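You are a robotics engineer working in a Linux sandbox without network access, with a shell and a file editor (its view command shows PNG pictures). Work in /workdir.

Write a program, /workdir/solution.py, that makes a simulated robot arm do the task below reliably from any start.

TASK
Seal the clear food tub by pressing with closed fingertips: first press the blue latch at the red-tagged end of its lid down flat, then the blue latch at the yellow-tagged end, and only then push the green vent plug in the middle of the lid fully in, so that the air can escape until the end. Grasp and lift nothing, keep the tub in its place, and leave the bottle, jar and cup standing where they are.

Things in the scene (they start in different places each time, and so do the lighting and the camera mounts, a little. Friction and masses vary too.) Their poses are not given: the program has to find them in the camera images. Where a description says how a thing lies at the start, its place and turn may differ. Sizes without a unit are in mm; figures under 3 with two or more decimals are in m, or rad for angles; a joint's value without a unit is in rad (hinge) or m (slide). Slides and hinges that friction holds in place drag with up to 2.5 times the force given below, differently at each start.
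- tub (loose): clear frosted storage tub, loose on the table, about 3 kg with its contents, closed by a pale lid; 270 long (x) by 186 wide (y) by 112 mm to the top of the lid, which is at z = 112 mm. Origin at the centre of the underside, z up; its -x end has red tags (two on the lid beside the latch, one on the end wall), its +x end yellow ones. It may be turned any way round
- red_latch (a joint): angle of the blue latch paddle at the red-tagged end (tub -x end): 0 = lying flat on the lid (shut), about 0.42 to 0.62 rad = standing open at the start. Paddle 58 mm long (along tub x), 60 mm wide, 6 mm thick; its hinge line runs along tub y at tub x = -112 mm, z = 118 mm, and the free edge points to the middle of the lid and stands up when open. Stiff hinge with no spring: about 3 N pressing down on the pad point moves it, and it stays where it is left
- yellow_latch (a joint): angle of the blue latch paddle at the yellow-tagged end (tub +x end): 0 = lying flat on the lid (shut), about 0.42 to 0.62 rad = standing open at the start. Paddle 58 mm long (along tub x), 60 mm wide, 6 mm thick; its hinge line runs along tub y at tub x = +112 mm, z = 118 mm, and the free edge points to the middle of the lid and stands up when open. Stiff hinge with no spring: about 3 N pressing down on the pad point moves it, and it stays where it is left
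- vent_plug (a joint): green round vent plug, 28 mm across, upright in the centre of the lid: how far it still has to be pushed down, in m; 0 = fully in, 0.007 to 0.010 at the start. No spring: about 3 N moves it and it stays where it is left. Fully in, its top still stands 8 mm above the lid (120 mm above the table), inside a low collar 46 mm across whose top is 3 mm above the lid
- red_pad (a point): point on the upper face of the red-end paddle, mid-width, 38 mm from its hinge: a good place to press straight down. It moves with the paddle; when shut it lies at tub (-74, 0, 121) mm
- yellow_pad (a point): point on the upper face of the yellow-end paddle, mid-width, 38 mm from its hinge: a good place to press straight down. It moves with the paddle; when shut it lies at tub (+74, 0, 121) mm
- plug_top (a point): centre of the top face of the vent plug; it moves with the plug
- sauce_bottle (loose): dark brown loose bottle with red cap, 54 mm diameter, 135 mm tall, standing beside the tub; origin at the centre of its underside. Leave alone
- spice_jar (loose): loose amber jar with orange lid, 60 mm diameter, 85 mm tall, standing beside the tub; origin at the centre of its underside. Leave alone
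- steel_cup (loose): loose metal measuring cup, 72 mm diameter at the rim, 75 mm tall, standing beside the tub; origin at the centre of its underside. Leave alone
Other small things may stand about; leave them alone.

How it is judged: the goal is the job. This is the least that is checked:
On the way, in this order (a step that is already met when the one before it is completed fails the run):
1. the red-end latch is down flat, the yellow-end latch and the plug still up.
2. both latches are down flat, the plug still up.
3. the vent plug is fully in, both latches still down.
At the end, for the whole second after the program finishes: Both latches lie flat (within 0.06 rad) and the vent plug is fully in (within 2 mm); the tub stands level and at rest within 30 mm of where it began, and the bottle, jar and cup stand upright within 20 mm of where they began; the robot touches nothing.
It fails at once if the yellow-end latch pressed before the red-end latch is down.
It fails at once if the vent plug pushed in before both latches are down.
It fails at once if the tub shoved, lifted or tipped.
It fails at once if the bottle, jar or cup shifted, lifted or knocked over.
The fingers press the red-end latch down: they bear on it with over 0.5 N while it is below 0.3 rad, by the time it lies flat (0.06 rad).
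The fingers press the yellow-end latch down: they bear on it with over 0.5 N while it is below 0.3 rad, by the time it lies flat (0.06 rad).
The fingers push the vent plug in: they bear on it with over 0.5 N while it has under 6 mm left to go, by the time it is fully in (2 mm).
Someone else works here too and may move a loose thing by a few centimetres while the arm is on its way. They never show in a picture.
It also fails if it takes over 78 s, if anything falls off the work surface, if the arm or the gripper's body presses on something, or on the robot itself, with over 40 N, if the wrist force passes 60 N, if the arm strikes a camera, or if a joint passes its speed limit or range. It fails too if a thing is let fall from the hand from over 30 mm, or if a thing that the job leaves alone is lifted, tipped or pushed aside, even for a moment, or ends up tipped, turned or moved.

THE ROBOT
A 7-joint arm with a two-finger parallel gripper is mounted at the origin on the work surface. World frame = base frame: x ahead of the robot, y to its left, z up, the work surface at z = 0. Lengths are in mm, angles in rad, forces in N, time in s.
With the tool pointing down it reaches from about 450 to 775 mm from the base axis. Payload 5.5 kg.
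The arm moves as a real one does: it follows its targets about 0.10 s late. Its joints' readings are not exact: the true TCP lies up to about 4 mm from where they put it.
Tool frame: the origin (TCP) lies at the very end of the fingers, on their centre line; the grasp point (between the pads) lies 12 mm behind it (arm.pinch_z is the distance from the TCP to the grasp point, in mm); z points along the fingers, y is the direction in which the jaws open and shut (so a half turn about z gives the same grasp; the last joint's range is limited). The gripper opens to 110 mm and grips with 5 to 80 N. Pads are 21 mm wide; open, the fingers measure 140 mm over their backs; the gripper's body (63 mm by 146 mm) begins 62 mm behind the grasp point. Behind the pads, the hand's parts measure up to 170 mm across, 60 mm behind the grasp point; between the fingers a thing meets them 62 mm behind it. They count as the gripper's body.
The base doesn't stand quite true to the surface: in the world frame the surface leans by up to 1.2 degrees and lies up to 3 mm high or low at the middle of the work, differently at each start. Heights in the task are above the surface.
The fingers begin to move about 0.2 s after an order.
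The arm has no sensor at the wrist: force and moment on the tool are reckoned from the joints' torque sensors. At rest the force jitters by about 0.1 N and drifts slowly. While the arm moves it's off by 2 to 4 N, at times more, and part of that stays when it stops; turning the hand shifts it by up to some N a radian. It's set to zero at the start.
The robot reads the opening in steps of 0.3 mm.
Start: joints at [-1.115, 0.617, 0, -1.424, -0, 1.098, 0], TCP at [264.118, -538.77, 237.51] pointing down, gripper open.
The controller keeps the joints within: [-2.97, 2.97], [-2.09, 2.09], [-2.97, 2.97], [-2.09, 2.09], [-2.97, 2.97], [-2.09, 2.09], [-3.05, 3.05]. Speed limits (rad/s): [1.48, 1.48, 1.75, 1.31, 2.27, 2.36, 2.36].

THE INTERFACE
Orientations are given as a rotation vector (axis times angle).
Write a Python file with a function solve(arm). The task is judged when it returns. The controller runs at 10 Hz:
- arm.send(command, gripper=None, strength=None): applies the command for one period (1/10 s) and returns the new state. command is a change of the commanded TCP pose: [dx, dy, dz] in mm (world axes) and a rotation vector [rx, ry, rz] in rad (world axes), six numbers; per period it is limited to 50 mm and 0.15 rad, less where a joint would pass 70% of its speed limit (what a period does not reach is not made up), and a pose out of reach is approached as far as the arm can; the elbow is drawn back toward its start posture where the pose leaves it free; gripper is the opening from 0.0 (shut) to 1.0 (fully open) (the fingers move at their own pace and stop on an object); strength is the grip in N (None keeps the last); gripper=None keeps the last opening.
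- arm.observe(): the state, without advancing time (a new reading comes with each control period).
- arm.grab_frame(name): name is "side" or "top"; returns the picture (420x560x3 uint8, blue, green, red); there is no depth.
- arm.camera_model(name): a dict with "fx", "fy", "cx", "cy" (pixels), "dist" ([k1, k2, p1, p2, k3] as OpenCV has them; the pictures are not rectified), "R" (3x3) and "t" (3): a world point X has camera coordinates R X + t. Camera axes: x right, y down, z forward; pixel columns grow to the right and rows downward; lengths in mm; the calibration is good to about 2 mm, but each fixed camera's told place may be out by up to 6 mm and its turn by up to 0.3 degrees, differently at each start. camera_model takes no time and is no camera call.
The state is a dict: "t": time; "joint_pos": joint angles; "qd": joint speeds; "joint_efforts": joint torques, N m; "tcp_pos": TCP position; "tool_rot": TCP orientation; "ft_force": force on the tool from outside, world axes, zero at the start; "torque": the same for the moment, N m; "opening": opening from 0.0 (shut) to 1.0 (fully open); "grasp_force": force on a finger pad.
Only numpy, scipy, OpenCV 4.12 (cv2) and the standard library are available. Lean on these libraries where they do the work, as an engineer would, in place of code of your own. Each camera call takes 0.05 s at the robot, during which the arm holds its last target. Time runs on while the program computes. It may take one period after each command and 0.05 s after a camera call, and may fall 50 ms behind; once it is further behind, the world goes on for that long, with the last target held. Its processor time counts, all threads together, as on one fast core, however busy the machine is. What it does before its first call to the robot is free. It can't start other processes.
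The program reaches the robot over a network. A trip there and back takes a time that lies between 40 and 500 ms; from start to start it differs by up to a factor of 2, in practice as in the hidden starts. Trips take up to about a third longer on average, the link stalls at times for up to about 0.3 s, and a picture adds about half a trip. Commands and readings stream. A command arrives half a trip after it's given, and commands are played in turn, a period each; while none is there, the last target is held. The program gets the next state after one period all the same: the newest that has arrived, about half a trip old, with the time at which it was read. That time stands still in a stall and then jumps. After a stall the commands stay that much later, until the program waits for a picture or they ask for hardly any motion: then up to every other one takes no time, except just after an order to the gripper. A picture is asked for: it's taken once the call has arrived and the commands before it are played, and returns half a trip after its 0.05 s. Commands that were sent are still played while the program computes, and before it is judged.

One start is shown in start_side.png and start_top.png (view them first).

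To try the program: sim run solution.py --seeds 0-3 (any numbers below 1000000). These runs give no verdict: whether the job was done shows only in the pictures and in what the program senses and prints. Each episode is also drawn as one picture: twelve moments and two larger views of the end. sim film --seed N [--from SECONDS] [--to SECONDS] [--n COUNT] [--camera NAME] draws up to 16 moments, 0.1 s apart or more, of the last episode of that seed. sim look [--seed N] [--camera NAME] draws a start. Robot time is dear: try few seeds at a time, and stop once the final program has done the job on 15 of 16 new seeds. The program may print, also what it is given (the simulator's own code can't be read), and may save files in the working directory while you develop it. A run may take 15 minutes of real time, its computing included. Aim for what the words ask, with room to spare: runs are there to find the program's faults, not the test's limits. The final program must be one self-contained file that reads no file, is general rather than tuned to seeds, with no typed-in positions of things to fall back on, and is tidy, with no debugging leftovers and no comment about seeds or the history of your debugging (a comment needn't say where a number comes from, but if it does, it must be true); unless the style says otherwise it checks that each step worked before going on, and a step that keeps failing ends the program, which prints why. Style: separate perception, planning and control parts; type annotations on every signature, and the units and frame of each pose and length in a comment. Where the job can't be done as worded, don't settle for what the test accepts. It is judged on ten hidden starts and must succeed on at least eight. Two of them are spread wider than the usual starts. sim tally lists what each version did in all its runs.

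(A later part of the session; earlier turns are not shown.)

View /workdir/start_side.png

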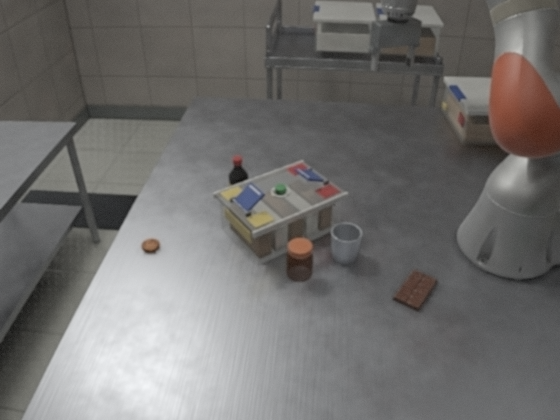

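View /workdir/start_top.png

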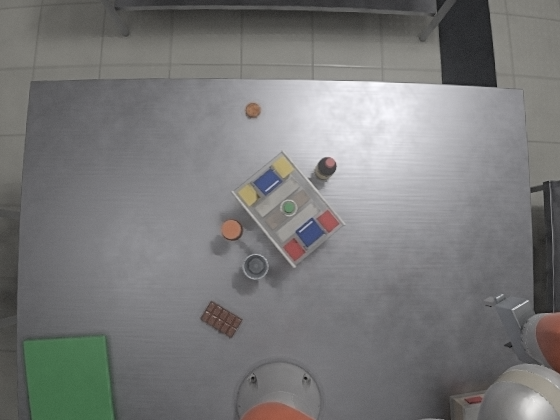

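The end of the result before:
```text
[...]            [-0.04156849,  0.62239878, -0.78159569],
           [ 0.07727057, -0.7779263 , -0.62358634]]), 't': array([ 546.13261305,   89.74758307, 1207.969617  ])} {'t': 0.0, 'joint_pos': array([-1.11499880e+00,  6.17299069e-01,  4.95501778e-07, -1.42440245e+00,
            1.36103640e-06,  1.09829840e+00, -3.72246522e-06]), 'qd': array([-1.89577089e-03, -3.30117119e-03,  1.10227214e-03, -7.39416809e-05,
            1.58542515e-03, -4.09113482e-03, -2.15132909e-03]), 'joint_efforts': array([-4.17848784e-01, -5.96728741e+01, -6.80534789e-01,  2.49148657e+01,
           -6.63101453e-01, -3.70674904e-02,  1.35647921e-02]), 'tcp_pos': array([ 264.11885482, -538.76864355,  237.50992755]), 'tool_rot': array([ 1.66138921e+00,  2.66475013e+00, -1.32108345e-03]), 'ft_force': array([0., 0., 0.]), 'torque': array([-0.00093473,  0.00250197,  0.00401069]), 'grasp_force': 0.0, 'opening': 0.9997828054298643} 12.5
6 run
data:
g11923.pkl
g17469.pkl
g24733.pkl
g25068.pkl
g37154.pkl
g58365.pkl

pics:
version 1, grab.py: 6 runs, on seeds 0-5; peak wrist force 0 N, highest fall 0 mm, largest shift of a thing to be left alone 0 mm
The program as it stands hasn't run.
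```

```bash
cd /workdir; cat > view.py <<'E'
import numpy as np, cv2, pickle,glob
rows=[];full=[]
for f in sorted(glob.glob('data/g*.pkl')):
    d=pickle.load(open(f,'rb'));r=[]
    for n in('top','side'):
        m=d[n+'_m'];p=cv2.projectPoints(np.array([[600.,0,110]]),cv2.Rodrigues(m['R'])[0],m['t'],np.array([[m['fx'],0,m['cx']],[0,m['fy'],m['cy']],[0,0,1]]),m['dist'])[0].ravel().astype(int)
        r.append(cv2.resize(d[n][0][p[1]-90:p[1]+90,p[0]-110:p[0]+110],None,fx=2.3,fy=2.3,interpolation=cv2.INTER_CUBIC))
    rows.append(np.hstack(r))
cv2.imwrite('v.png',np.vstack([np.hstack(rows[i:i+2]) for i in (0,2,4)]))
d=pickle.load(open('data/g25068.pkl','rb'))
cv2.imwrite('v2.png',np.hstack([cv2.resize(d[n][0][130:280,205:365],None,fx=6,fy=6,interpolation=cv2.INTER_CUBIC) for n in('top','side')]))
E
python3 view.py
```

View /workdir/v.png

View /workdir/v2.png

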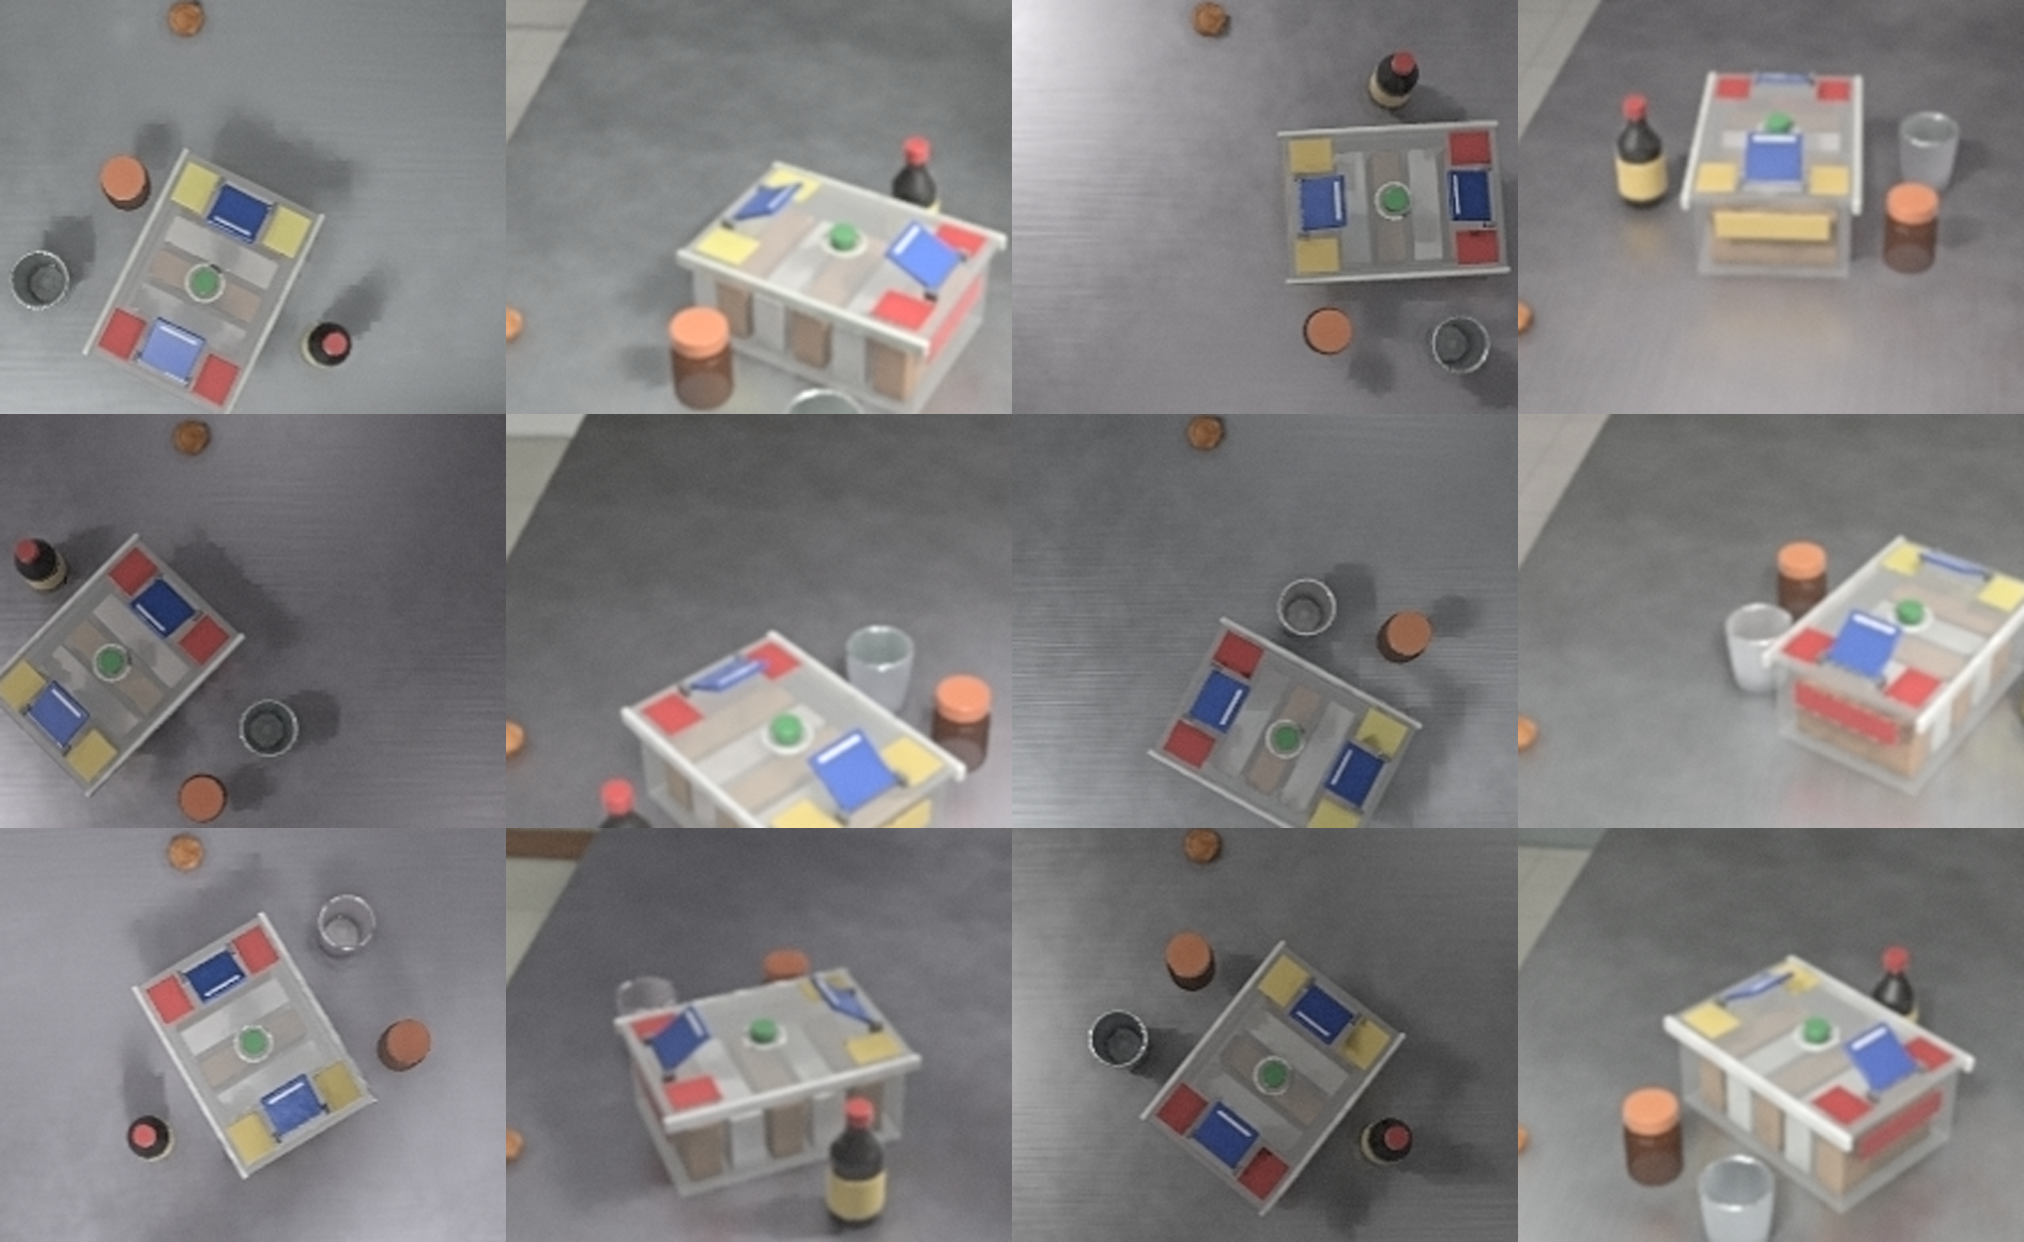

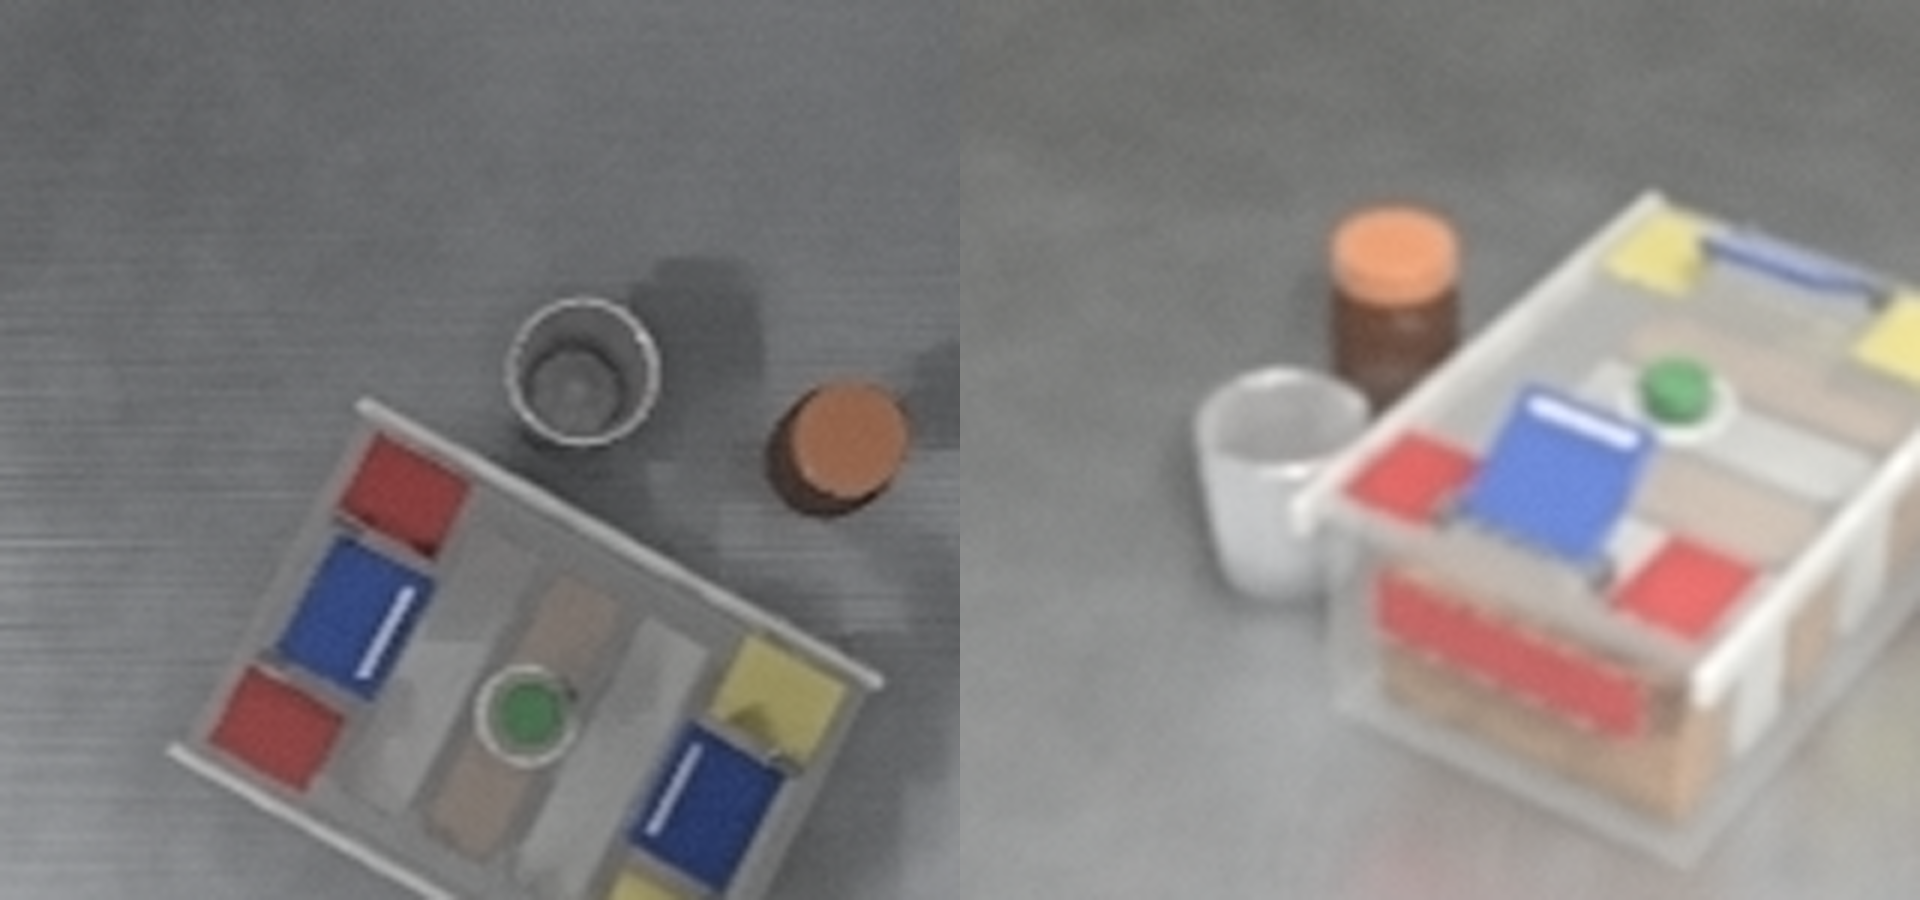

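```bash
cd /workdir; cat > meas.py <<'E'
import numpy as np, cv2, pickle,glob
def proj(m,P):
    c=P@m['R'].T+m['t'];n=c[...,:2]/c[...,2:];n=n*(1+m['dist'][0]*(n**2).sum(-1,keepdims=True))
    return (n*m['fx']+[m['cx'],m['cy']]).astype('f4')
out=[]
for f in sorted(glob.glob('data/g*.pkl')):
    d=pickle.load(open(f,'rb'));m=d['top_m'];im=np.mean(d['top'],0).astype('u1')
    X,Y=np.meshgrid(np.arange(300,850.),np.arange(-350,350.));P=np.dstack([X,Y,X*0+112])
    r=cv2.remap(im,proj(m,P),None,1);b,g,rr=cv2.split(r.astype('f4'))
    maps={'r':(rr-np.maximum(g,b)-1.5*np.maximum(g-b,0))/(rr+10),'y':(np.minimum(rr,g)-b-np.abs(rr-g))/(rr+10),'g':(g-np.maximum(rr,b))/(g+10)}
    C={}
    for k,v in maps.items():
        n,l,s,c=cv2.connectedComponentsWithStats((v>.17).astype('u1'));o=np.argsort(-s[1:,4])[:2]+1;C[k]=c[o]+[300,-350]
    ctr=(C['r'].mean(0)+C['y'].mean(0))/2;ax=C['y'].mean(0)-C['r'].mean(0)
    print(ctr,C['g'][0]-ctr,np.linalg.norm(ax)/2,[np.linalg.norm(C[k][0]-C[k][1])/2 for k in 'ry'], -m['R'].T@m['t'],-d['side_m']['R'].T@d['side_m']['t'])
    ax/=np.linalg.norm(ax)
    U,V=np.meshgrid(np.arange(-150,150,.5),np.arange(-110,110,.5));P=np.dstack([ctr[0]+U*ax[0]-V*ax[1],ctr[1]+U*ax[1]+V*ax[0],U*0+112])
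    out.append(cv2.remap(im,proj(m,P),None,2))
    s=cv2.remap(d['side'][0],proj(d['side_m'],P),None,2)
    for o in(out[-1],s):print('   ',[o[y,x].tolist() for x,y in((100,95),(500,95),(300,220),(120,220),(480,220))])
a=np.mean(out,0);b,g,r=cv2.split(a)
for nm,v in(('r',r-(g+b)/2),('y',(r+g)/2-b)):
    x0=100 if nm=='r' else 500
    p=v[80:110].mean(0)+v[330:360].mean(0);i=np.where(np.diff(p>p[x0]/2))[0];print(nm,i/2-149.75)
    p=v[:,x0-15:x0+15].mean(1);i=np.where(np.diff(p>p[95]/2))[0];print(nm,i/2-109.75)
cv2.imwrite('v.png',cv2.resize(a,None,fx=2,fy=2))
E
python3 meas.py; sim look --seed 6 --camera top; ls pics
```

View /workdir/v.png

```text
[512.07117705  57.8661788 ] [0.46326475 0.20032952] 95.74368239399321 [np.float64(59.69962645781071), np.float64(60.38529811086773)] [ 448.27812966   51.51388417 1238.74862281] [477.39353208 946.48263719 799.37063017]
    [[93, 94, 186], [122, 186, 192], [109, 149, 102], [196, 141, 124], [134, 77, 55]]
    [[131, 130, 230], [190, 193, 188], [124, 157, 125], [249, 164, 132], [202, 199, 198]]
[ 610.63357404 -153.40654955] [ 1.20833772 -1.19455339] 96.04647653432765 [np.float64(60.551813444698276), np.float64(60.515390490955504)] [ 429.32136206   10.68035516 1266.27954892] [449.28610033 954.09536526 796.98355923]
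    [[64, 64, 136], [97, 147, 166], [88, 124, 80], [95, 53, 37], [134, 85, 69]]
    [[97, 98, 201], [139, 206, 232], [118, 141, 101], [168, 166, 168], [200, 137, 117]]
[553.8854352  170.50029551] [1.08642627 1.48888198] 95.71587351804804 [np.float64(60.30702833686653), np.float64(60.1543039609157)] [ 432.09483478    7.42335512 1267.25272853] [454.41647036 930.99247369 832.02448323]
    [[60, 61, 130], [97, 145, 161], [81, 113, 74], [96, 51, 35], [142, 92, 78]]
    [[102, 104, 222], [153, 226, 247], [133, 177, 126], [190, 167, 163], [234, 148, 117]]
[462.30706908 -23.9759378 ] [ 0.51851231 -0.59382964] 96.33324810775157 [np.float64(60.56013070152583), np.float64(60.407283832900305)] [ 428.86107049   15.48289463 1257.59605974] [447.96427078 939.14478818 816.0602546 ]
    [[69, 69, 141], [96, 149, 157], [79, 110, 72], [127, 71, 52], [104, 59, 43]]
    [[111, 113, 233], [157, 231, 242], [125, 169, 118], [216, 139, 110], [186, 184, 183]]
[594.19357521   2.50875434] [1.27864701 0.43846789] 95.6661974607218 [np.float64(59.79624021726755), np.float64(59.818445434854354)] [ 459.31399413   25.43947784 1264.96801842] [450.07247656 959.90557565 798.22745443]
    [[97, 97, 197], [120, 177, 195], [112, 150, 103], [122, 71, 51], [165, 109, 90]]
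    [[102, 101, 203], [128, 185, 202], [93, 117, 89], [126, 86, 76], [168, 163, 162]]
[553.8296393   -7.36993108] [ 1.47823107 -0.58608744] 96.2403766552155 [np.float64(60.346826039490864), np.float64(60.1258683121441)] [ 421.23342006    4.32667176 1236.7701719 ] [446.295732   945.2363934  818.89990603]
    [[51, 51, 109], [78, 123, 137], [66, 94, 62], [106, 58, 44], [90, 52, 40]]
    [[93, 95, 188], [146, 186, 198], [130, 174, 124], [199, 124, 101], [175, 169, 167]]
r [-120.75  -71.25   82.25  109.75]
r [-80.25 -40.75  40.75  79.75]
y [-116.75  -74.75   70.75  121.25]
y [-80.25 -40.75  40.75  80.25]
picture: /workdir/pics/look_1.png
look_1.png
[ WARN:0@0.456] global loadsave.cpp:1063 imwrite_ Unsupported depth image for selected encoder is fallbacked to CV_8U.
```

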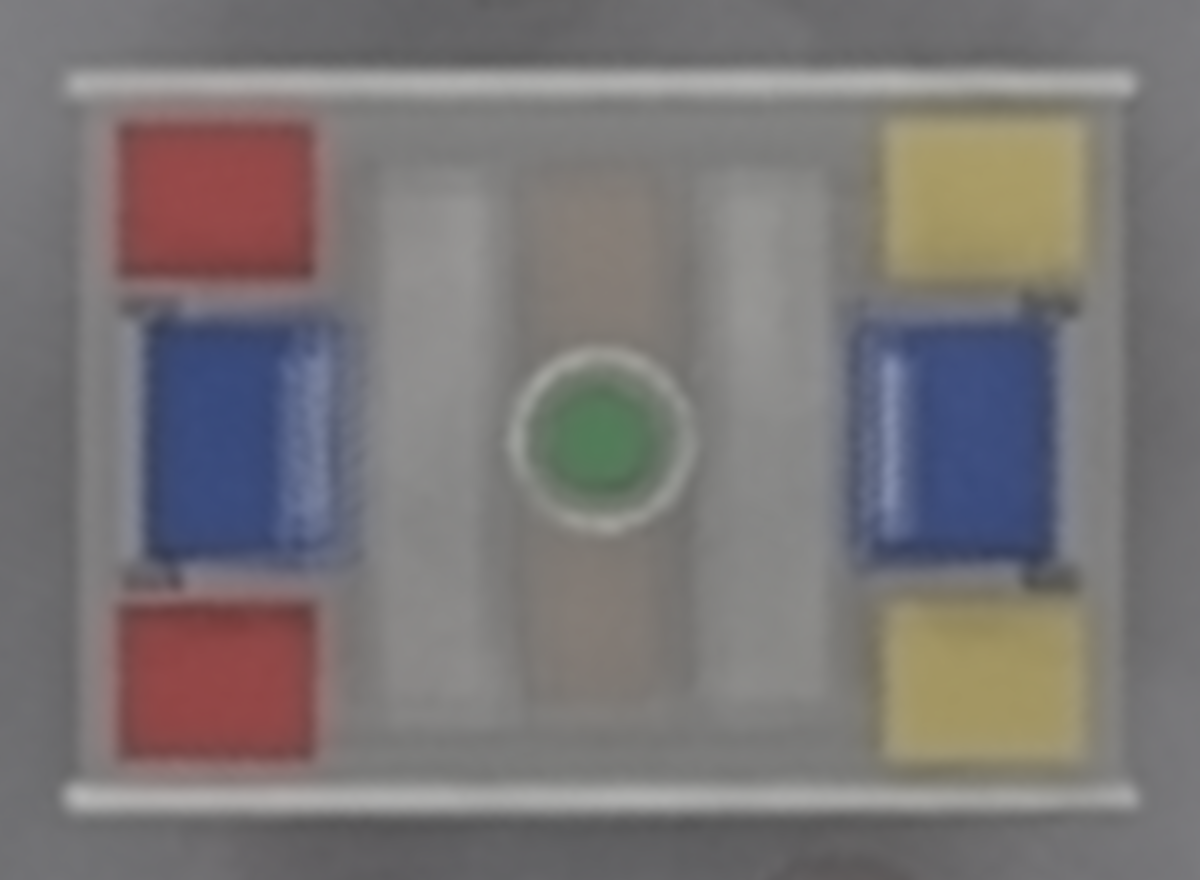

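```bash
cd /workdir; cat > solution.py <<'E'
"""Seal the food tub with closed fingertips: red-end latch, yellow-end latch, then the vent plug.

Units: mm, rad, N and s, unless a comment says otherwise.
Frames: "world" is the robot's base frame (z up). "tub" has its origin at the centre of the tub's
underside, z up and +x toward the yellow end. "tool" has its origin at the fingertips (TCP),
z along the fingers and y along the jaws' travel.
"""
from dataclasses import dataclass
from itertools import product
from typing import Any

import cv2
import numpy as np
from scipy.ndimage import map_coordinates
from scipy.optimize import minimize
from scipy.spatial.transform import Rotation

Array = np.ndarray
Arm = Any  # the robot interface handed to solve()


class StepFailed(Exception):
    """A step of the job could not be completed; the message says why."""


# --------------------------------------------------------------------------------------------
# The tub (lengths in mm, tub frame)
# --------------------------------------------------------------------------------------------

LID_Z = 112.0
TAG_X, TAG_Y = 96.0, 60.0  # centres of the four lid tags, measured in rectified top views
TAG_HALF_SIZE = np.array([25.0, 20.0, 0.0])
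HINGE_X, HINGE_Z = 112.0, 118.0
PADDLE_LENGTH, PADDLE_WIDTH, PADDLE_THICKNESS = 58.0, 60.0, 6.0
PLUG_RADIUS, COLLAR_Z, PLUG_IN_Z = 14.0, 115.0, 120.0


@dataclass(frozen=True)
class Part:
    """A thing to press. Its "opening" is an angle (rad) for a latch, a height (mm) for the plug."""

    name: str
    colour: str
    end: int  # -1: latch at the red end, +1: latch at the yellow end, 0: the plug
    press_x: float  # where the fingertips come down; mm, tub frame
    open_z: float  # its highest point when fully open; mm, tub frame
    shut_z: float  # its upper face when shut; mm, tub frame
    max_opening: float  # upper end of the openings tried against a picture
    looks_shut: float  # largest opening seen in a picture that passes as shut

    def corners(self, opening: float) -> Array:
        """Points (N x 3; mm, tub frame) whose convex hull is the part at this opening."""
        if self.end == 0:
            return np.array([(PLUG_RADIUS * np.cos(a), PLUG_RADIUS * np.sin(a), z)
                             for a in np.linspace(0, 2 * np.pi, 24, endpoint=False)
                             for z in (COLLAR_Z, PLUG_IN_Z + opening)])
        box = np.array(list(product((0, -self.end), (-0.5, 0.5), (-0.5, 0.5))))
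        box *= (PADDLE_LENGTH, PADDLE_WIDTH, PADDLE_THICKNESS)
        turned = Rotation.from_rotvec([0, self.end * opening, 0]).apply(box)
        return turned + (self.end * HINGE_X, 0, HINGE_Z)


PARTS_IN_ORDER = (
    Part("red-end latch", "blue", -1, -78.0, 155.0, 121.0, 0.75, 0.15),
    Part("yellow-end latch", "blue", 1, 78.0, 155.0, 121.0, 0.75, 0.15),
    Part("vent plug", "green", 0, 0.0, 130.0, PLUG_IN_Z, 15.0, 4.0),
)


@dataclass(frozen=True)
class TubPose:
    """The tub frame in the world frame."""

    origin: Array  # mm, world frame
    yaw: float  # rad, about world z

    def to_world(self, points: Array) -> Array:
        """Points (... x 3; mm) from the tub frame to the world frame."""
        c, s = np.cos(self.yaw), np.sin(self.yaw)
        return points @ np.array([[c, s, 0], [-s, c, 0], [0, 0, 1]]) + self.origin


# --------------------------------------------------------------------------------------------
# Perception
# --------------------------------------------------------------------------------------------

# Middle and half-width of each colour's band of hues, in degrees.
HUES = {"red": (357, 17), "yellow": (53, 21), "green": (125, 45), "blue": (225, 28)}
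FULL_CHROMA = 45.0  # grey levels between the strongest and weakest channel of a painted surface

# Coloured marks on the lid and their centres (mm, tub frame).
TAGS = [(colour, np.array([x, y, LID_Z]))
        for colour, x in (("red", -TAG_X), ("yellow", TAG_X)) for y in (-TAG_Y, TAG_Y)]
MARKS = TAGS + [("green", np.array([0.0, 0.0, PLUG_IN_Z]))]
MARK_CONTRAST = 0.2  # least response of a mark that counts as seen; 1 is a perfect spot

# The part of the work surface that is searched for the lid (mm, world frame).
SEARCH_CELL = 4.0
SEARCH_X, SEARCH_Y = np.meshgrid(np.arange(150, 950, SEARCH_CELL),
                                 np.arange(-560, 560, SEARCH_CELL))

RAY_SIGMA = 4.0  # mm by which a line of sight typically misses, from the camera's mounting error
HEIGHT_SIGMA = 2.5  # mm by which the surface under the tub is typically off world z = 0


class Camera:
    """A fixed camera with lens distortion."""

    def __init__(self, model: dict[str, Any]) -> None:
        self.rvec = cv2.Rodrigues(np.asarray(model["R"], float))[0]
        self.tvec = np.asarray(model["t"], float)
        self.dist = np.asarray(model["dist"], float)
        self.matrix = np.array([[model["fx"], 0, model["cx"]],
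                                [0, model["fy"], model["cy"]], [0, 0, 1]])
        self.position = -np.asarray(model["R"]).T @ self.tvec  # mm, world frame
        # Pixels of the search grid at the height (mm, world frame) of each mark.
        self.search_pixels = {
            z: self.project(np.dstack([SEARCH_X, SEARCH_Y, np.full_like(SEARCH_X, z)])).astype("f4")
            for z in {centre[2] for _, centre in MARKS}}

    def project(self, points: Array) -> Array:
        """Pixels (... x 2; column, row) of points (... x 3; mm, world frame)."""
        pixels = cv2.projectPoints(points.reshape(-1, 3), self.rvec, self.tvec,
                                   self.matrix, self.dist)[0]
        return pixels.reshape(*points.shape[:-1], 2)


class View:
    """One picture, split into a map per colour (0: none of it, 1 or more: plainly that colour)."""

    def __init__(self, camera: Camera, picture: Array) -> None:
        self.camera = camera
        smooth = cv2.GaussianBlur(picture.astype("f4"), (0, 0), 0.6)
        hue, saturation, value = cv2.split(cv2.cvtColor(smooth, cv2.COLOR_BGR2HSV))
        self.maps: dict[str, Array] = {}
        for colour, (middle, half_width) in HUES.items():
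            off = np.abs((hue - middle + 180) % 360 - 180)
            in_band = np.clip((half_width - off) / 8, 0, 1)
            self.maps[colour] = in_band * saturation * value / FULL_CHROMA

    def find_tub(self) -> tuple[TubPose, int]:
        """The tub's pose, taken to stand at world z = 0, and how many of its marks are seen."""
        rough, marks_seen = self._search()
        return self._refine(rough), marks_seen

    def opening(self, part: Part, tub: TubPose) -> float:
        """The opening (see Part) whose outline fits the picture best; NaN if none fits."""
        zoom = 4
        openings = np.linspace(0, part.max_opening, 31)
        outlines = self.camera.project(tub.to_world(np.array([part.corners(o) for o in openings])))
        corner = outlines.min(axis=(0, 1)) - 4
        width, height = (zoom * (outlines.max(axis=(0, 1)) + 4 - corner)).astype(int)
        seen = cv2.warpAffine(self.maps[part.colour], zoom * np.c_[np.eye(2), -corner],
                              (width, height))
        fits = []
        for outline in outlines:
            hull = cv2.convexHull(np.rint(zoom * (outline - corner)).astype(np.int32))
            drawn = cv2.GaussianBlur(cv2.fillConvexPoly(np.zeros_like(seen), hull, 1.0),
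                                     (0, 0), 1.2 * zoom)
            fits.append(cv2.matchTemplate(seen, drawn, cv2.TM_CCOEFF_NORMED).item())
        return float(openings[np.argmax(fits)]) if max(fits) > 0.6 else np.nan

    def _spots(self, colour: str, z: float) -> Array:
        """How much each search cell at height z (mm, world frame) is like a mark of this colour."""
        plane = cv2.remap(np.minimum(self.maps[colour], 1), self.camera.search_pixels[z], None,
                          cv2.INTER_LINEAR)
        inner, outer = 8 / SEARCH_CELL, 36 / SEARCH_CELL
        return cv2.GaussianBlur(plane, (0, 0), inner) - cv2.GaussianBlur(plane, (0, 0), outer)

    def _search(self) -> tuple[TubPose, int]:
        """Try the pattern of marks at every cell and yaw; the best pose and its marks seen."""
        spots = {colour: self._spots(colour, centre[2]) for colour, centre in dict(MARKS).items()}
        candidates = []
        for yaw in np.linspace(-np.pi, np.pi, 90, endpoint=False):
            turned = TubPose(np.zeros(3), yaw)
            layers = [cv2.warpAffine(spots[colour],
                                     np.c_[np.eye(2), -turned.to_world(centre)[:2] / SEARCH_CELL],
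                                     SEARCH_X.shape[::-1], flags=cv2.INTER_NEAREST)
                      for colour, centre in MARKS]
            _, score, _, (col, row) = cv2.minMaxLoc(sum(layers))
            pose = TubPose(np.array([SEARCH_X[row, col], SEARCH_Y[row, col], 0]), yaw)
            marks_seen = sum(int(layer[row, col] > MARK_CONTRAST) for layer in layers)
            candidates.append((score, pose, marks_seen))
        return candidates[np.argmax([score for score, _, _ in candidates])][1:]

    def _refine(self, rough: TubPose) -> TubPose:
        """Lay the tags' outlines on the colour edges; hidden edges pull neither way."""
        along = np.linspace(-0.8, 0.8, 7)
        border = np.array([point for side in (-1, 1) for a in along
                           for point in ((side, a, 0), (a, side, 0))])
        outward = 4.0 * np.trunc(border)  # mm, tub frame
        probes = np.array([[centre + border * TAG_HALF_SIZE + side * outward for side in (-1, 1)]
                           for _, centre in TAGS])

        def moved(change: Array) -> TubPose:
            """change: world x, world y and the arc at the tags' radius, all in mm."""
            return TubPose(rough.origin + (*change[:2], 0), rough.yaw + change[2] / TAG_X)

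        def cost(change: Array) -> float:
            total = 0.0
            for (colour, _), px in zip(TAGS, self.camera.project(moved(change).to_world(probes))):
                inside, outside = map_coordinates(self.maps[colour], [px[..., 1], px[..., 0]],
                                                  order=1)
                total -= np.maximum(inside - outside, 0).sum()
            return total

        simplex = np.vstack([np.zeros(3), 4 * np.eye(3)])
        return moved(minimize(cost, np.zeros(3), method="Nelder-Mead",
                              options={"initial_simplex": simplex, "xatol": 0.05, "fatol": 0.01}).x)


def fuse(sightings: list[tuple[Camera, TubPose]]) -> TubPose:
    """The pose that best fits each camera's line of sight to the lid and the lid's known height."""
    lid = np.array([0, 0, LID_Z])  # mm, tub frame
    rows, targets = [np.array([[0, 0, 1 / HEIGHT_SIGMA]])], [np.zeros(1)]
    for camera, pose in sightings:
        ray = pose.to_world(lid) - camera.position
        across = (np.eye(3) - np.outer(ray, ray) / (ray @ ray)) / RAY_SIGMA
        rows.append(across)
        targets.append(across @ pose.origin)
    origin = np.linalg.lstsq(np.vstack(rows), np.concatenate(targets), rcond=None)[0]
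    return TubPose(origin, float(np.angle(sum(np.exp(1j * pose.yaw) for _, pose in sightings))))
E
cat > t1.py <<'E'
from solution import *
import pickle,glob,time
np.set_printoptions(precision=1,suppress=True);cv2.setNumThreads(1)
for f in sorted(glob.glob('data/g*.pkl')):
    d=pickle.load(open(f,'rb'));S=[]
    for n in('top','side'):
        t=time.process_time();c=Camera(d[n+'_m']);t0=time.process_time()-t
        for im in d[n]:
            t=time.process_time();v=View(c,im);p,k=v.find_tub();t1=time.process_time()
            print(n,p.origin,round(p.yaw,3),k,[round(v.opening(q,p),2) for q in PARTS_IN_ORDER],round(t0,2),round(t1-t,2),round(time.process_time()-t1,2))
        S.append((c,p))
    print('   =>',fuse(S))
E
python3 t1.py
```

```text
top [511.9  58.    0. ] -0.437 5 [0.55, 0.55, 6.5] 0.04 0.08 0.09
top [511.9  58.    0. ] -0.437 5 [0.55, 0.55, 5.5] 0.04 0.08 0.09
side [513.4  50.1   0. ] -0.438 5 [0.38, 0.48, 5.5] 0.02 0.07 0.11
side [512.9  49.    0. ] -0.431 5 [0.35, 0.48, 5.0] 0.02 0.07 0.11
   => TubPose(origin=array([512.3,  55.9,   1. ]), yaw=-0.43403089176728366)
top [ 611.1 -152.4    0. ] 1.641 5 [0.58, 0.58, 9.5] 0.02 0.07 0.08
top [ 611.1 -152.5    0. ] 1.641 5 [0.58, 0.58, 9.5] 0.02 0.07 0.08
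side [ 612.9 -150.3    0. ] 1.633 5 [0.45, 0.3, 8.0] 0.02 0.07 0.08
side [ 612.7 -150.     0. ] 1.632 5 [0.45, 0.33, 8.5] 0.02 0.07 0.07
   => TubPose(origin=array([ 612. , -152. ,   -0.3]), yaw=1.6364932637636969)
top [553.7 171.5   0. ] 2.364 5 [0.6, 0.6, 2.0] 0.02 0.07 0.09
top [553.6 171.5   0. ] 2.364 5 [0.6, 0.6, 1.5] 0.02 0.07 0.09
side [553.4 168.3   0. ] 2.38 5 [0.48, 0.4, 6.5] 0.02 0.07 0.12
side [553.4 168.2   0. ] 2.379 5 [0.48, 0.4, 6.5] 0.02 0.07 0.12
   => TubPose(origin=array([553.4, 170.5,   0.4]), yaw=2.3716605787701277)
top [462.5 -24.1   0. ] -2.058 5 [0.7, 0.58, 0.0] 0.02 0.07 0.09
top [462.6 -23.9   0. ] -2.058 5 [0.7, 0.58, 0.0] 0.02 0.07 0.09
side [462.7 -21.1   0. ] -2.051 5 [0.43, 0.48, 4.5] 0.02 0.07 0.1
side [462.7 -21.2   0. ] -2.051 5 [0.43, 0.48, 4.5] 0.02 0.07 0.1
   => TubPose(origin=array([462.7, -23.3,  -0.3]), yaw=-2.0543499055275767)
top [593.7   2.1   0. ] -2.635 5 [0.68, 0.65, 6.5] 0.02 0.07 0.09
top [593.8   2.    0. ] -2.635 5 [0.68, 0.65, 6.5] 0.02 0.07 0.09
side [597.9   1.2   0. ] -2.618 5 [0.5, 0.6, 6.0] 0.02 0.07 0.1
side [597.8   1.2   0. ] -2.617 5 [0.5, 0.6, 6.5] 0.02 0.07 0.1
   => TubPose(origin=array([595.8,   2. ,   0.1]), yaw=-2.625629788455262)
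top [553.9  -7.    0. ] -0.672 5 [0.7, 0.65, 9.5] 0.02 0.07 0.09
top [553.8  -6.8   0. ] -0.672 5 [0.7, 0.65, 9.5] 0.02 0.07 0.09
side [553.8  -3.4   0. ] -0.671 5 [0.58, 0.5, 6.0] 0.02 0.07 0.11
side [554.   -3.5   0. ] -0.671 5 [0.55, 0.5, 6.0] 0.02 0.07 0.1
   => TubPose(origin=array([554. ,  -6. ,  -0.4]), yaw=-0.6715772491997871)
```

```bash
cd /workdir; tail -3 solution.py; cp solution.py part1.py; cat > part2.py <<'E'


# --------------------------------------------------------------------------------------------
# Planning
# --------------------------------------------------------------------------------------------

HOVER_Z = 178.0  # fingertips clear of the open latches and of the bottle; mm, tub frame
TRAVEL_Z = 240.0  # fingertips on the way to and from the tub; mm, tub frame
WRIST_TO_TCP = 284.0  # mm along tool z
UPRIGHT_REACH = (440.0, 765.0)  # mm from the base axis within which the tool is kept vertical


@dataclass(frozen=True)
class ToolPose:
    """The tool frame in the world frame."""

    position: Array  # TCP; mm, world frame
    rotation: Rotation  # tool axes to world axes


def pose_over(part: Part, tub: TubPose, z: float, current: Rotation) -> ToolPose:
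    """Fingertips over the part at height z (mm, tub frame), side by side along the hinges."""
    position = tub.to_world(np.array([part.press_x, 0, z]))
    radius, azimuth = np.hypot(*position[:2]), np.arctan2(position[1], position[0])

    # Of the two equivalent turns of the hand, keep the present one if the last joint has room.
    def down(yaw: float) -> Rotation:
        """Tool pointing down; the last joint is at mid-range if yaw (rad, world) is the azimuth."""
        return Rotation.from_euler("yz", [np.pi, yaw])

    usable = [down(yaw) for yaw in (tub.yaw, tub.yaw + np.pi) if np.cos(yaw - azimuth) > -0.7]
    upright = min(usable, key=lambda rotation: (rotation * current.inv()).magnitude())

    # Too near the base or too far from it, lean the hand so that the wrist stays within reach.
    lean = np.arcsin((np.clip(radius, *UPRIGHT_REACH) - radius) / WRIST_TO_TCP)
    tangent = np.array([-np.sin(azimuth), np.cos(azimuth), 0])
    return ToolPose(position, Rotation.from_rotvec(lean * tangent) * upright)


def path(start: ToolPose, goal: ToolPose) -> list[ToolPose]:
    """One pose per control period, easing in and out along an arc about the base axis."""
    max_step, max_turn, max_step_change = 32.0, 0.09, 5.0  # per period: mm, rad, mm
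    ends = np.array([start.position, goal.position])
    polar = np.c_[np.hypot(ends[:, 0], ends[:, 1]), np.arctan2(ends[:, 1], ends[:, 0]), ends[:, 2]]
    length = np.linalg.norm((polar[1] - polar[0]) * (1, polar[:, 0].max(), 1))
    turn = (goal.rotation * start.rotation.inv()).as_rotvec()
    count = 1 + int(max(np.pi / 2 * length / max_step, np.pi / 2 * np.linalg.norm(turn) / max_turn,
                        np.pi * np.sqrt(length / 2 / max_step_change)))
    poses = []
    for share in (1 - np.cos(np.linspace(0, np.pi, count + 1)[1:])) / 2:
        radius, azimuth, z = polar[0] + share * (polar[1] - polar[0])
        poses.append(ToolPose(np.array([radius * np.cos(azimuth), radius * np.sin(azimuth), z]),
                              Rotation.from_rotvec(share * turn) * start.rotation))
    return poses
E
cat part1.py part2.py > probe.py; cat >> probe.py <<'E'
import pickle
def solve(arm):
    np.set_printoptions(precision=2,suppress=True)
    cams={n:Camera(arm.camera_model(n)) for n in('top','side')}
    s=arm.send([0]*6,gripper=0.,strength=40)
    tub=fuse([(c,View(c,arm.grab_frame(n)).find_tub()[0]) for n,c in cams.items()]);print(tub)
    cur=[ToolPose(s['tcp_pos'],Rotation.from_rotvec(s['tool_rot']))];L=[];F=[]
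    def go(p):
        s=arm.send(np.r_[p.position-cur[0].position,(p.rotation*cur[0].rotation.inv()).as_rotvec()]);cur[0]=p
        L.append(np.r_[s['t'],p.position,s['tcp_pos'],s['ft_force'],s['joint_pos']]);return s
    def move(g):
        for p in path(cur[0],g):go(p)
    def dz(d):return go(ToolPose(cur[0].position+(0,0,d),cur[0].rotation))
    def look():
        for n in ('top','side'):
            im=arm.grab_frame(n);F.append(im);v=View(cams[n],im);p,k=v.find_tub();print(arm.observe()['t'],n,p,k,[round(v.opening(q,p),2) for q in PARTS_IN_ORDER])
        return p
    move(pose_over(PARTS_IN_ORDER[0],tub,TRAVEL_Z,cur[0].rotation))
    for part in PARTS_IN_ORDER:
        move(pose_over(part,tub,HOVER_Z,cur[0].rotation))
        p=look()
        if np.linalg.norm(p.origin-tub.origin)>12:tub=p
        move(pose_over(part,tub,HOVER_Z,cur[0].rotation))
        move(pose_over(part,tub,part.open_z+5,cur[0].rotation))
        for _ in range(8):s=dz(0)
        f0=s['ft_force'][2]
        while cur[0].position[2]>part.shut_z+8:s=dz(-1)
        while s['ft_force'][2]-f0<14 and cur[0].position[2]>108:s=dz(-.15)
        for _ in range(12):s=dz(0)
        move(pose_over(part,tub,HOVER_Z,cur[0].rotation));look()
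    pickle.dump((np.array(L),F,{n:arm.camera_model(n) for n in cams}),open(f'data/p{int(tub.origin[0])}.pkl','wb'))
E
sim run probe.py --seeds 0,2; ls data pics
```

```text
        targets.append(across @ pose.origin)
    origin = np.linalg.lstsq(np.vstack(rows), np.concatenate(targets), rcond=None)[0]
    return TubPose(origin, float(np.angle(sum(np.exp(1j * pose.yaw) for _, pose in sightings))))
seed 0: ran (46.72 s, 1.34 s of it while the program computed)
  peaks (forces smoothed over 0.04 s; joint_speed as a share of its limit): {'wrist_N': 43.02, 'joint_speed': 0.39}
  printed:
    TubPose(origin=array([462.67, -23.42,  -0.29]), yaw=-2.05420338238812)
    6.05 top TubPose(origin=array([462.09, -25.69,   0.  ]), yaw=np.float64(-2.057917705059563)) 2 [nan, 0.58, nan]
    6.675 side TubPose(origin=array([462.03, -21.82,   0.  ]), yaw=np.float64(-2.054054088862571)) 4 [0.43, 0.48, 4.0]
    17.4583 top TubPose(origin=array([459.93, -23.97,   0.  ]), yaw=np.float64(-2.0358495874717737)) 2 [nan, 0.6, nan]
    18.075 side TubPose(origin=array([461.67, -21.87,   0.  ]), yaw=np.float64(-2.0535185379394)) 4 [0.0, 0.48, 3.5]
    20.0417 top TubPose(origin=array([460.61, -22.65,   0.  ]), yaw=np.float64(-2.077100806923834)) 3 [0.33, nan, 14.5]
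    20.6417 side TubPose(origin=array([461.91, -21.17,   0.  ]), yaw=np.float64(-2.0512373419857473)) 5 [0.0, 0.48, 4.0]
    32.6417 top TubPose(origin=array([460.68, -22.74,   0.  ]), yaw=np.float64(-2.076183924767624)) 3 [0.33, nan, 15.0]
    33.225 side TubPose(origin=array([461.98, -21.24,   0.  ]), yaw=np.float64(-2.0502811015662665)) 5 [0.0, 0.03, 4.5]
    34.8167 top TubPose(origin=array([552.71, 146.94,   0.  ]), yaw=np.float64(1.087777322630077)) 2 [0.75, nan, nan]
    35.4833 side TubPose(origin=array([462.15, -22.05,   0.  ]), yaw=np.float64(-2.0483901934113615)) 5 [0.0, 0.0, 5.0]
    44.55 top TubPose(origin=array([551.56, 146.97,   0.  ]), yaw=np.float64(1.099338799654098)) 2 [nan, nan, nan]
    45.175 side TubPose(origin=array([462.14, -22.26,   0.  ]), yaw=np.float64(-2.049268028524041)) 5 [0.0, 0.0, 0.0]
seed 2: ran (57.22 s, 1.24 s of it while the program computed)
  peaks (forces smoothed over 0.04 s; joint_speed as a share of its limit): {'wrist_N': 44.61, 'joint_speed': 0.37}
  printed:
    TubPose(origin=array([554.05,  -6.08,  -0.37]), yaw=-0.6720813687932399)
    6.7917 top TubPose(origin=array([552.76,  -7.47,   0.  ]), yaw=np.float64(-0.662533602441376)) 2 [nan, 0.68, nan]
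    7.55 side TubPose(origin=array([554.31,  -3.5 ,   0.  ]), yaw=np.float64(-0.6686968355746825)) 5 [0.58, 0.5, 5.5]
    21.375 top TubPose(origin=array([553.78,  -6.17,   0.  ]), yaw=np.float64(-0.6775787405455281)) 2 [nan, 0.62, nan]
    22.2417 side TubPose(origin=array([554.56,  -3.96,   0.  ]), yaw=np.float64(-0.6658231322825552)) 5 [0.0, 0.53, 5.5]
    24.4 top TubPose(origin=array([585.29,  11.51,   0.  ]), yaw=np.float64(-1.470468776663423)) 1 [nan, nan, nan]
    25.4083 side TubPose(origin=array([554.44,  -3.99,   0.  ]), yaw=np.float64(-0.6694170336992111)) 5 [0.0, 0.5, 5.5]
    39.625 top TubPose(origin=array([586.68,  12.45,   0.  ]), yaw=np.float64(-1.4436938258868275)) 1 [nan, nan, nan]
    40.5 side TubPose(origin=array([554.12,  -4.06,   0.  ]), yaw=np.float64(-0.6731334074025831)) 5 [0.0, 0.0, 5.0]
    42.275 top TubPose(origin=array([538.16, -11.58,   0.  ]), yaw=np.float64(-1.948323881528183)) 1 [nan, nan, nan]
    43.1333 side TubPose(origin=array([554.28,  -4.18,   0.  ]), yaw=np.float64(-0.6709250812939468)) 5 [0.0, 0.0, 5.0]
    54.75 top TubPose(origin=array([535.58,  -9.09,   0.  ]), yaw=np.float64(-1.9490896827342798)) 1 [nan, nan, nan]
    55.5833 side TubPose(origin=array([554.29,  -4.15,   0.  ]), yaw=np.float64(-0.6702404214523595)) 5 [0.0, 0.0, 0.0]
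seed 0 drawn, picture: /workdir/pics/film_8_0.png
seed 2 drawn, picture: /workdir/pics/film_8_2.png
2 run
data:
g11923.pkl
g17469.pkl
g24733.pkl
g25068.pkl
g37154.pkl
g58365.pkl
p462.pkl
p554.pkl

pics:
film_8_0.png
film_8_2.png
look_1.png
```

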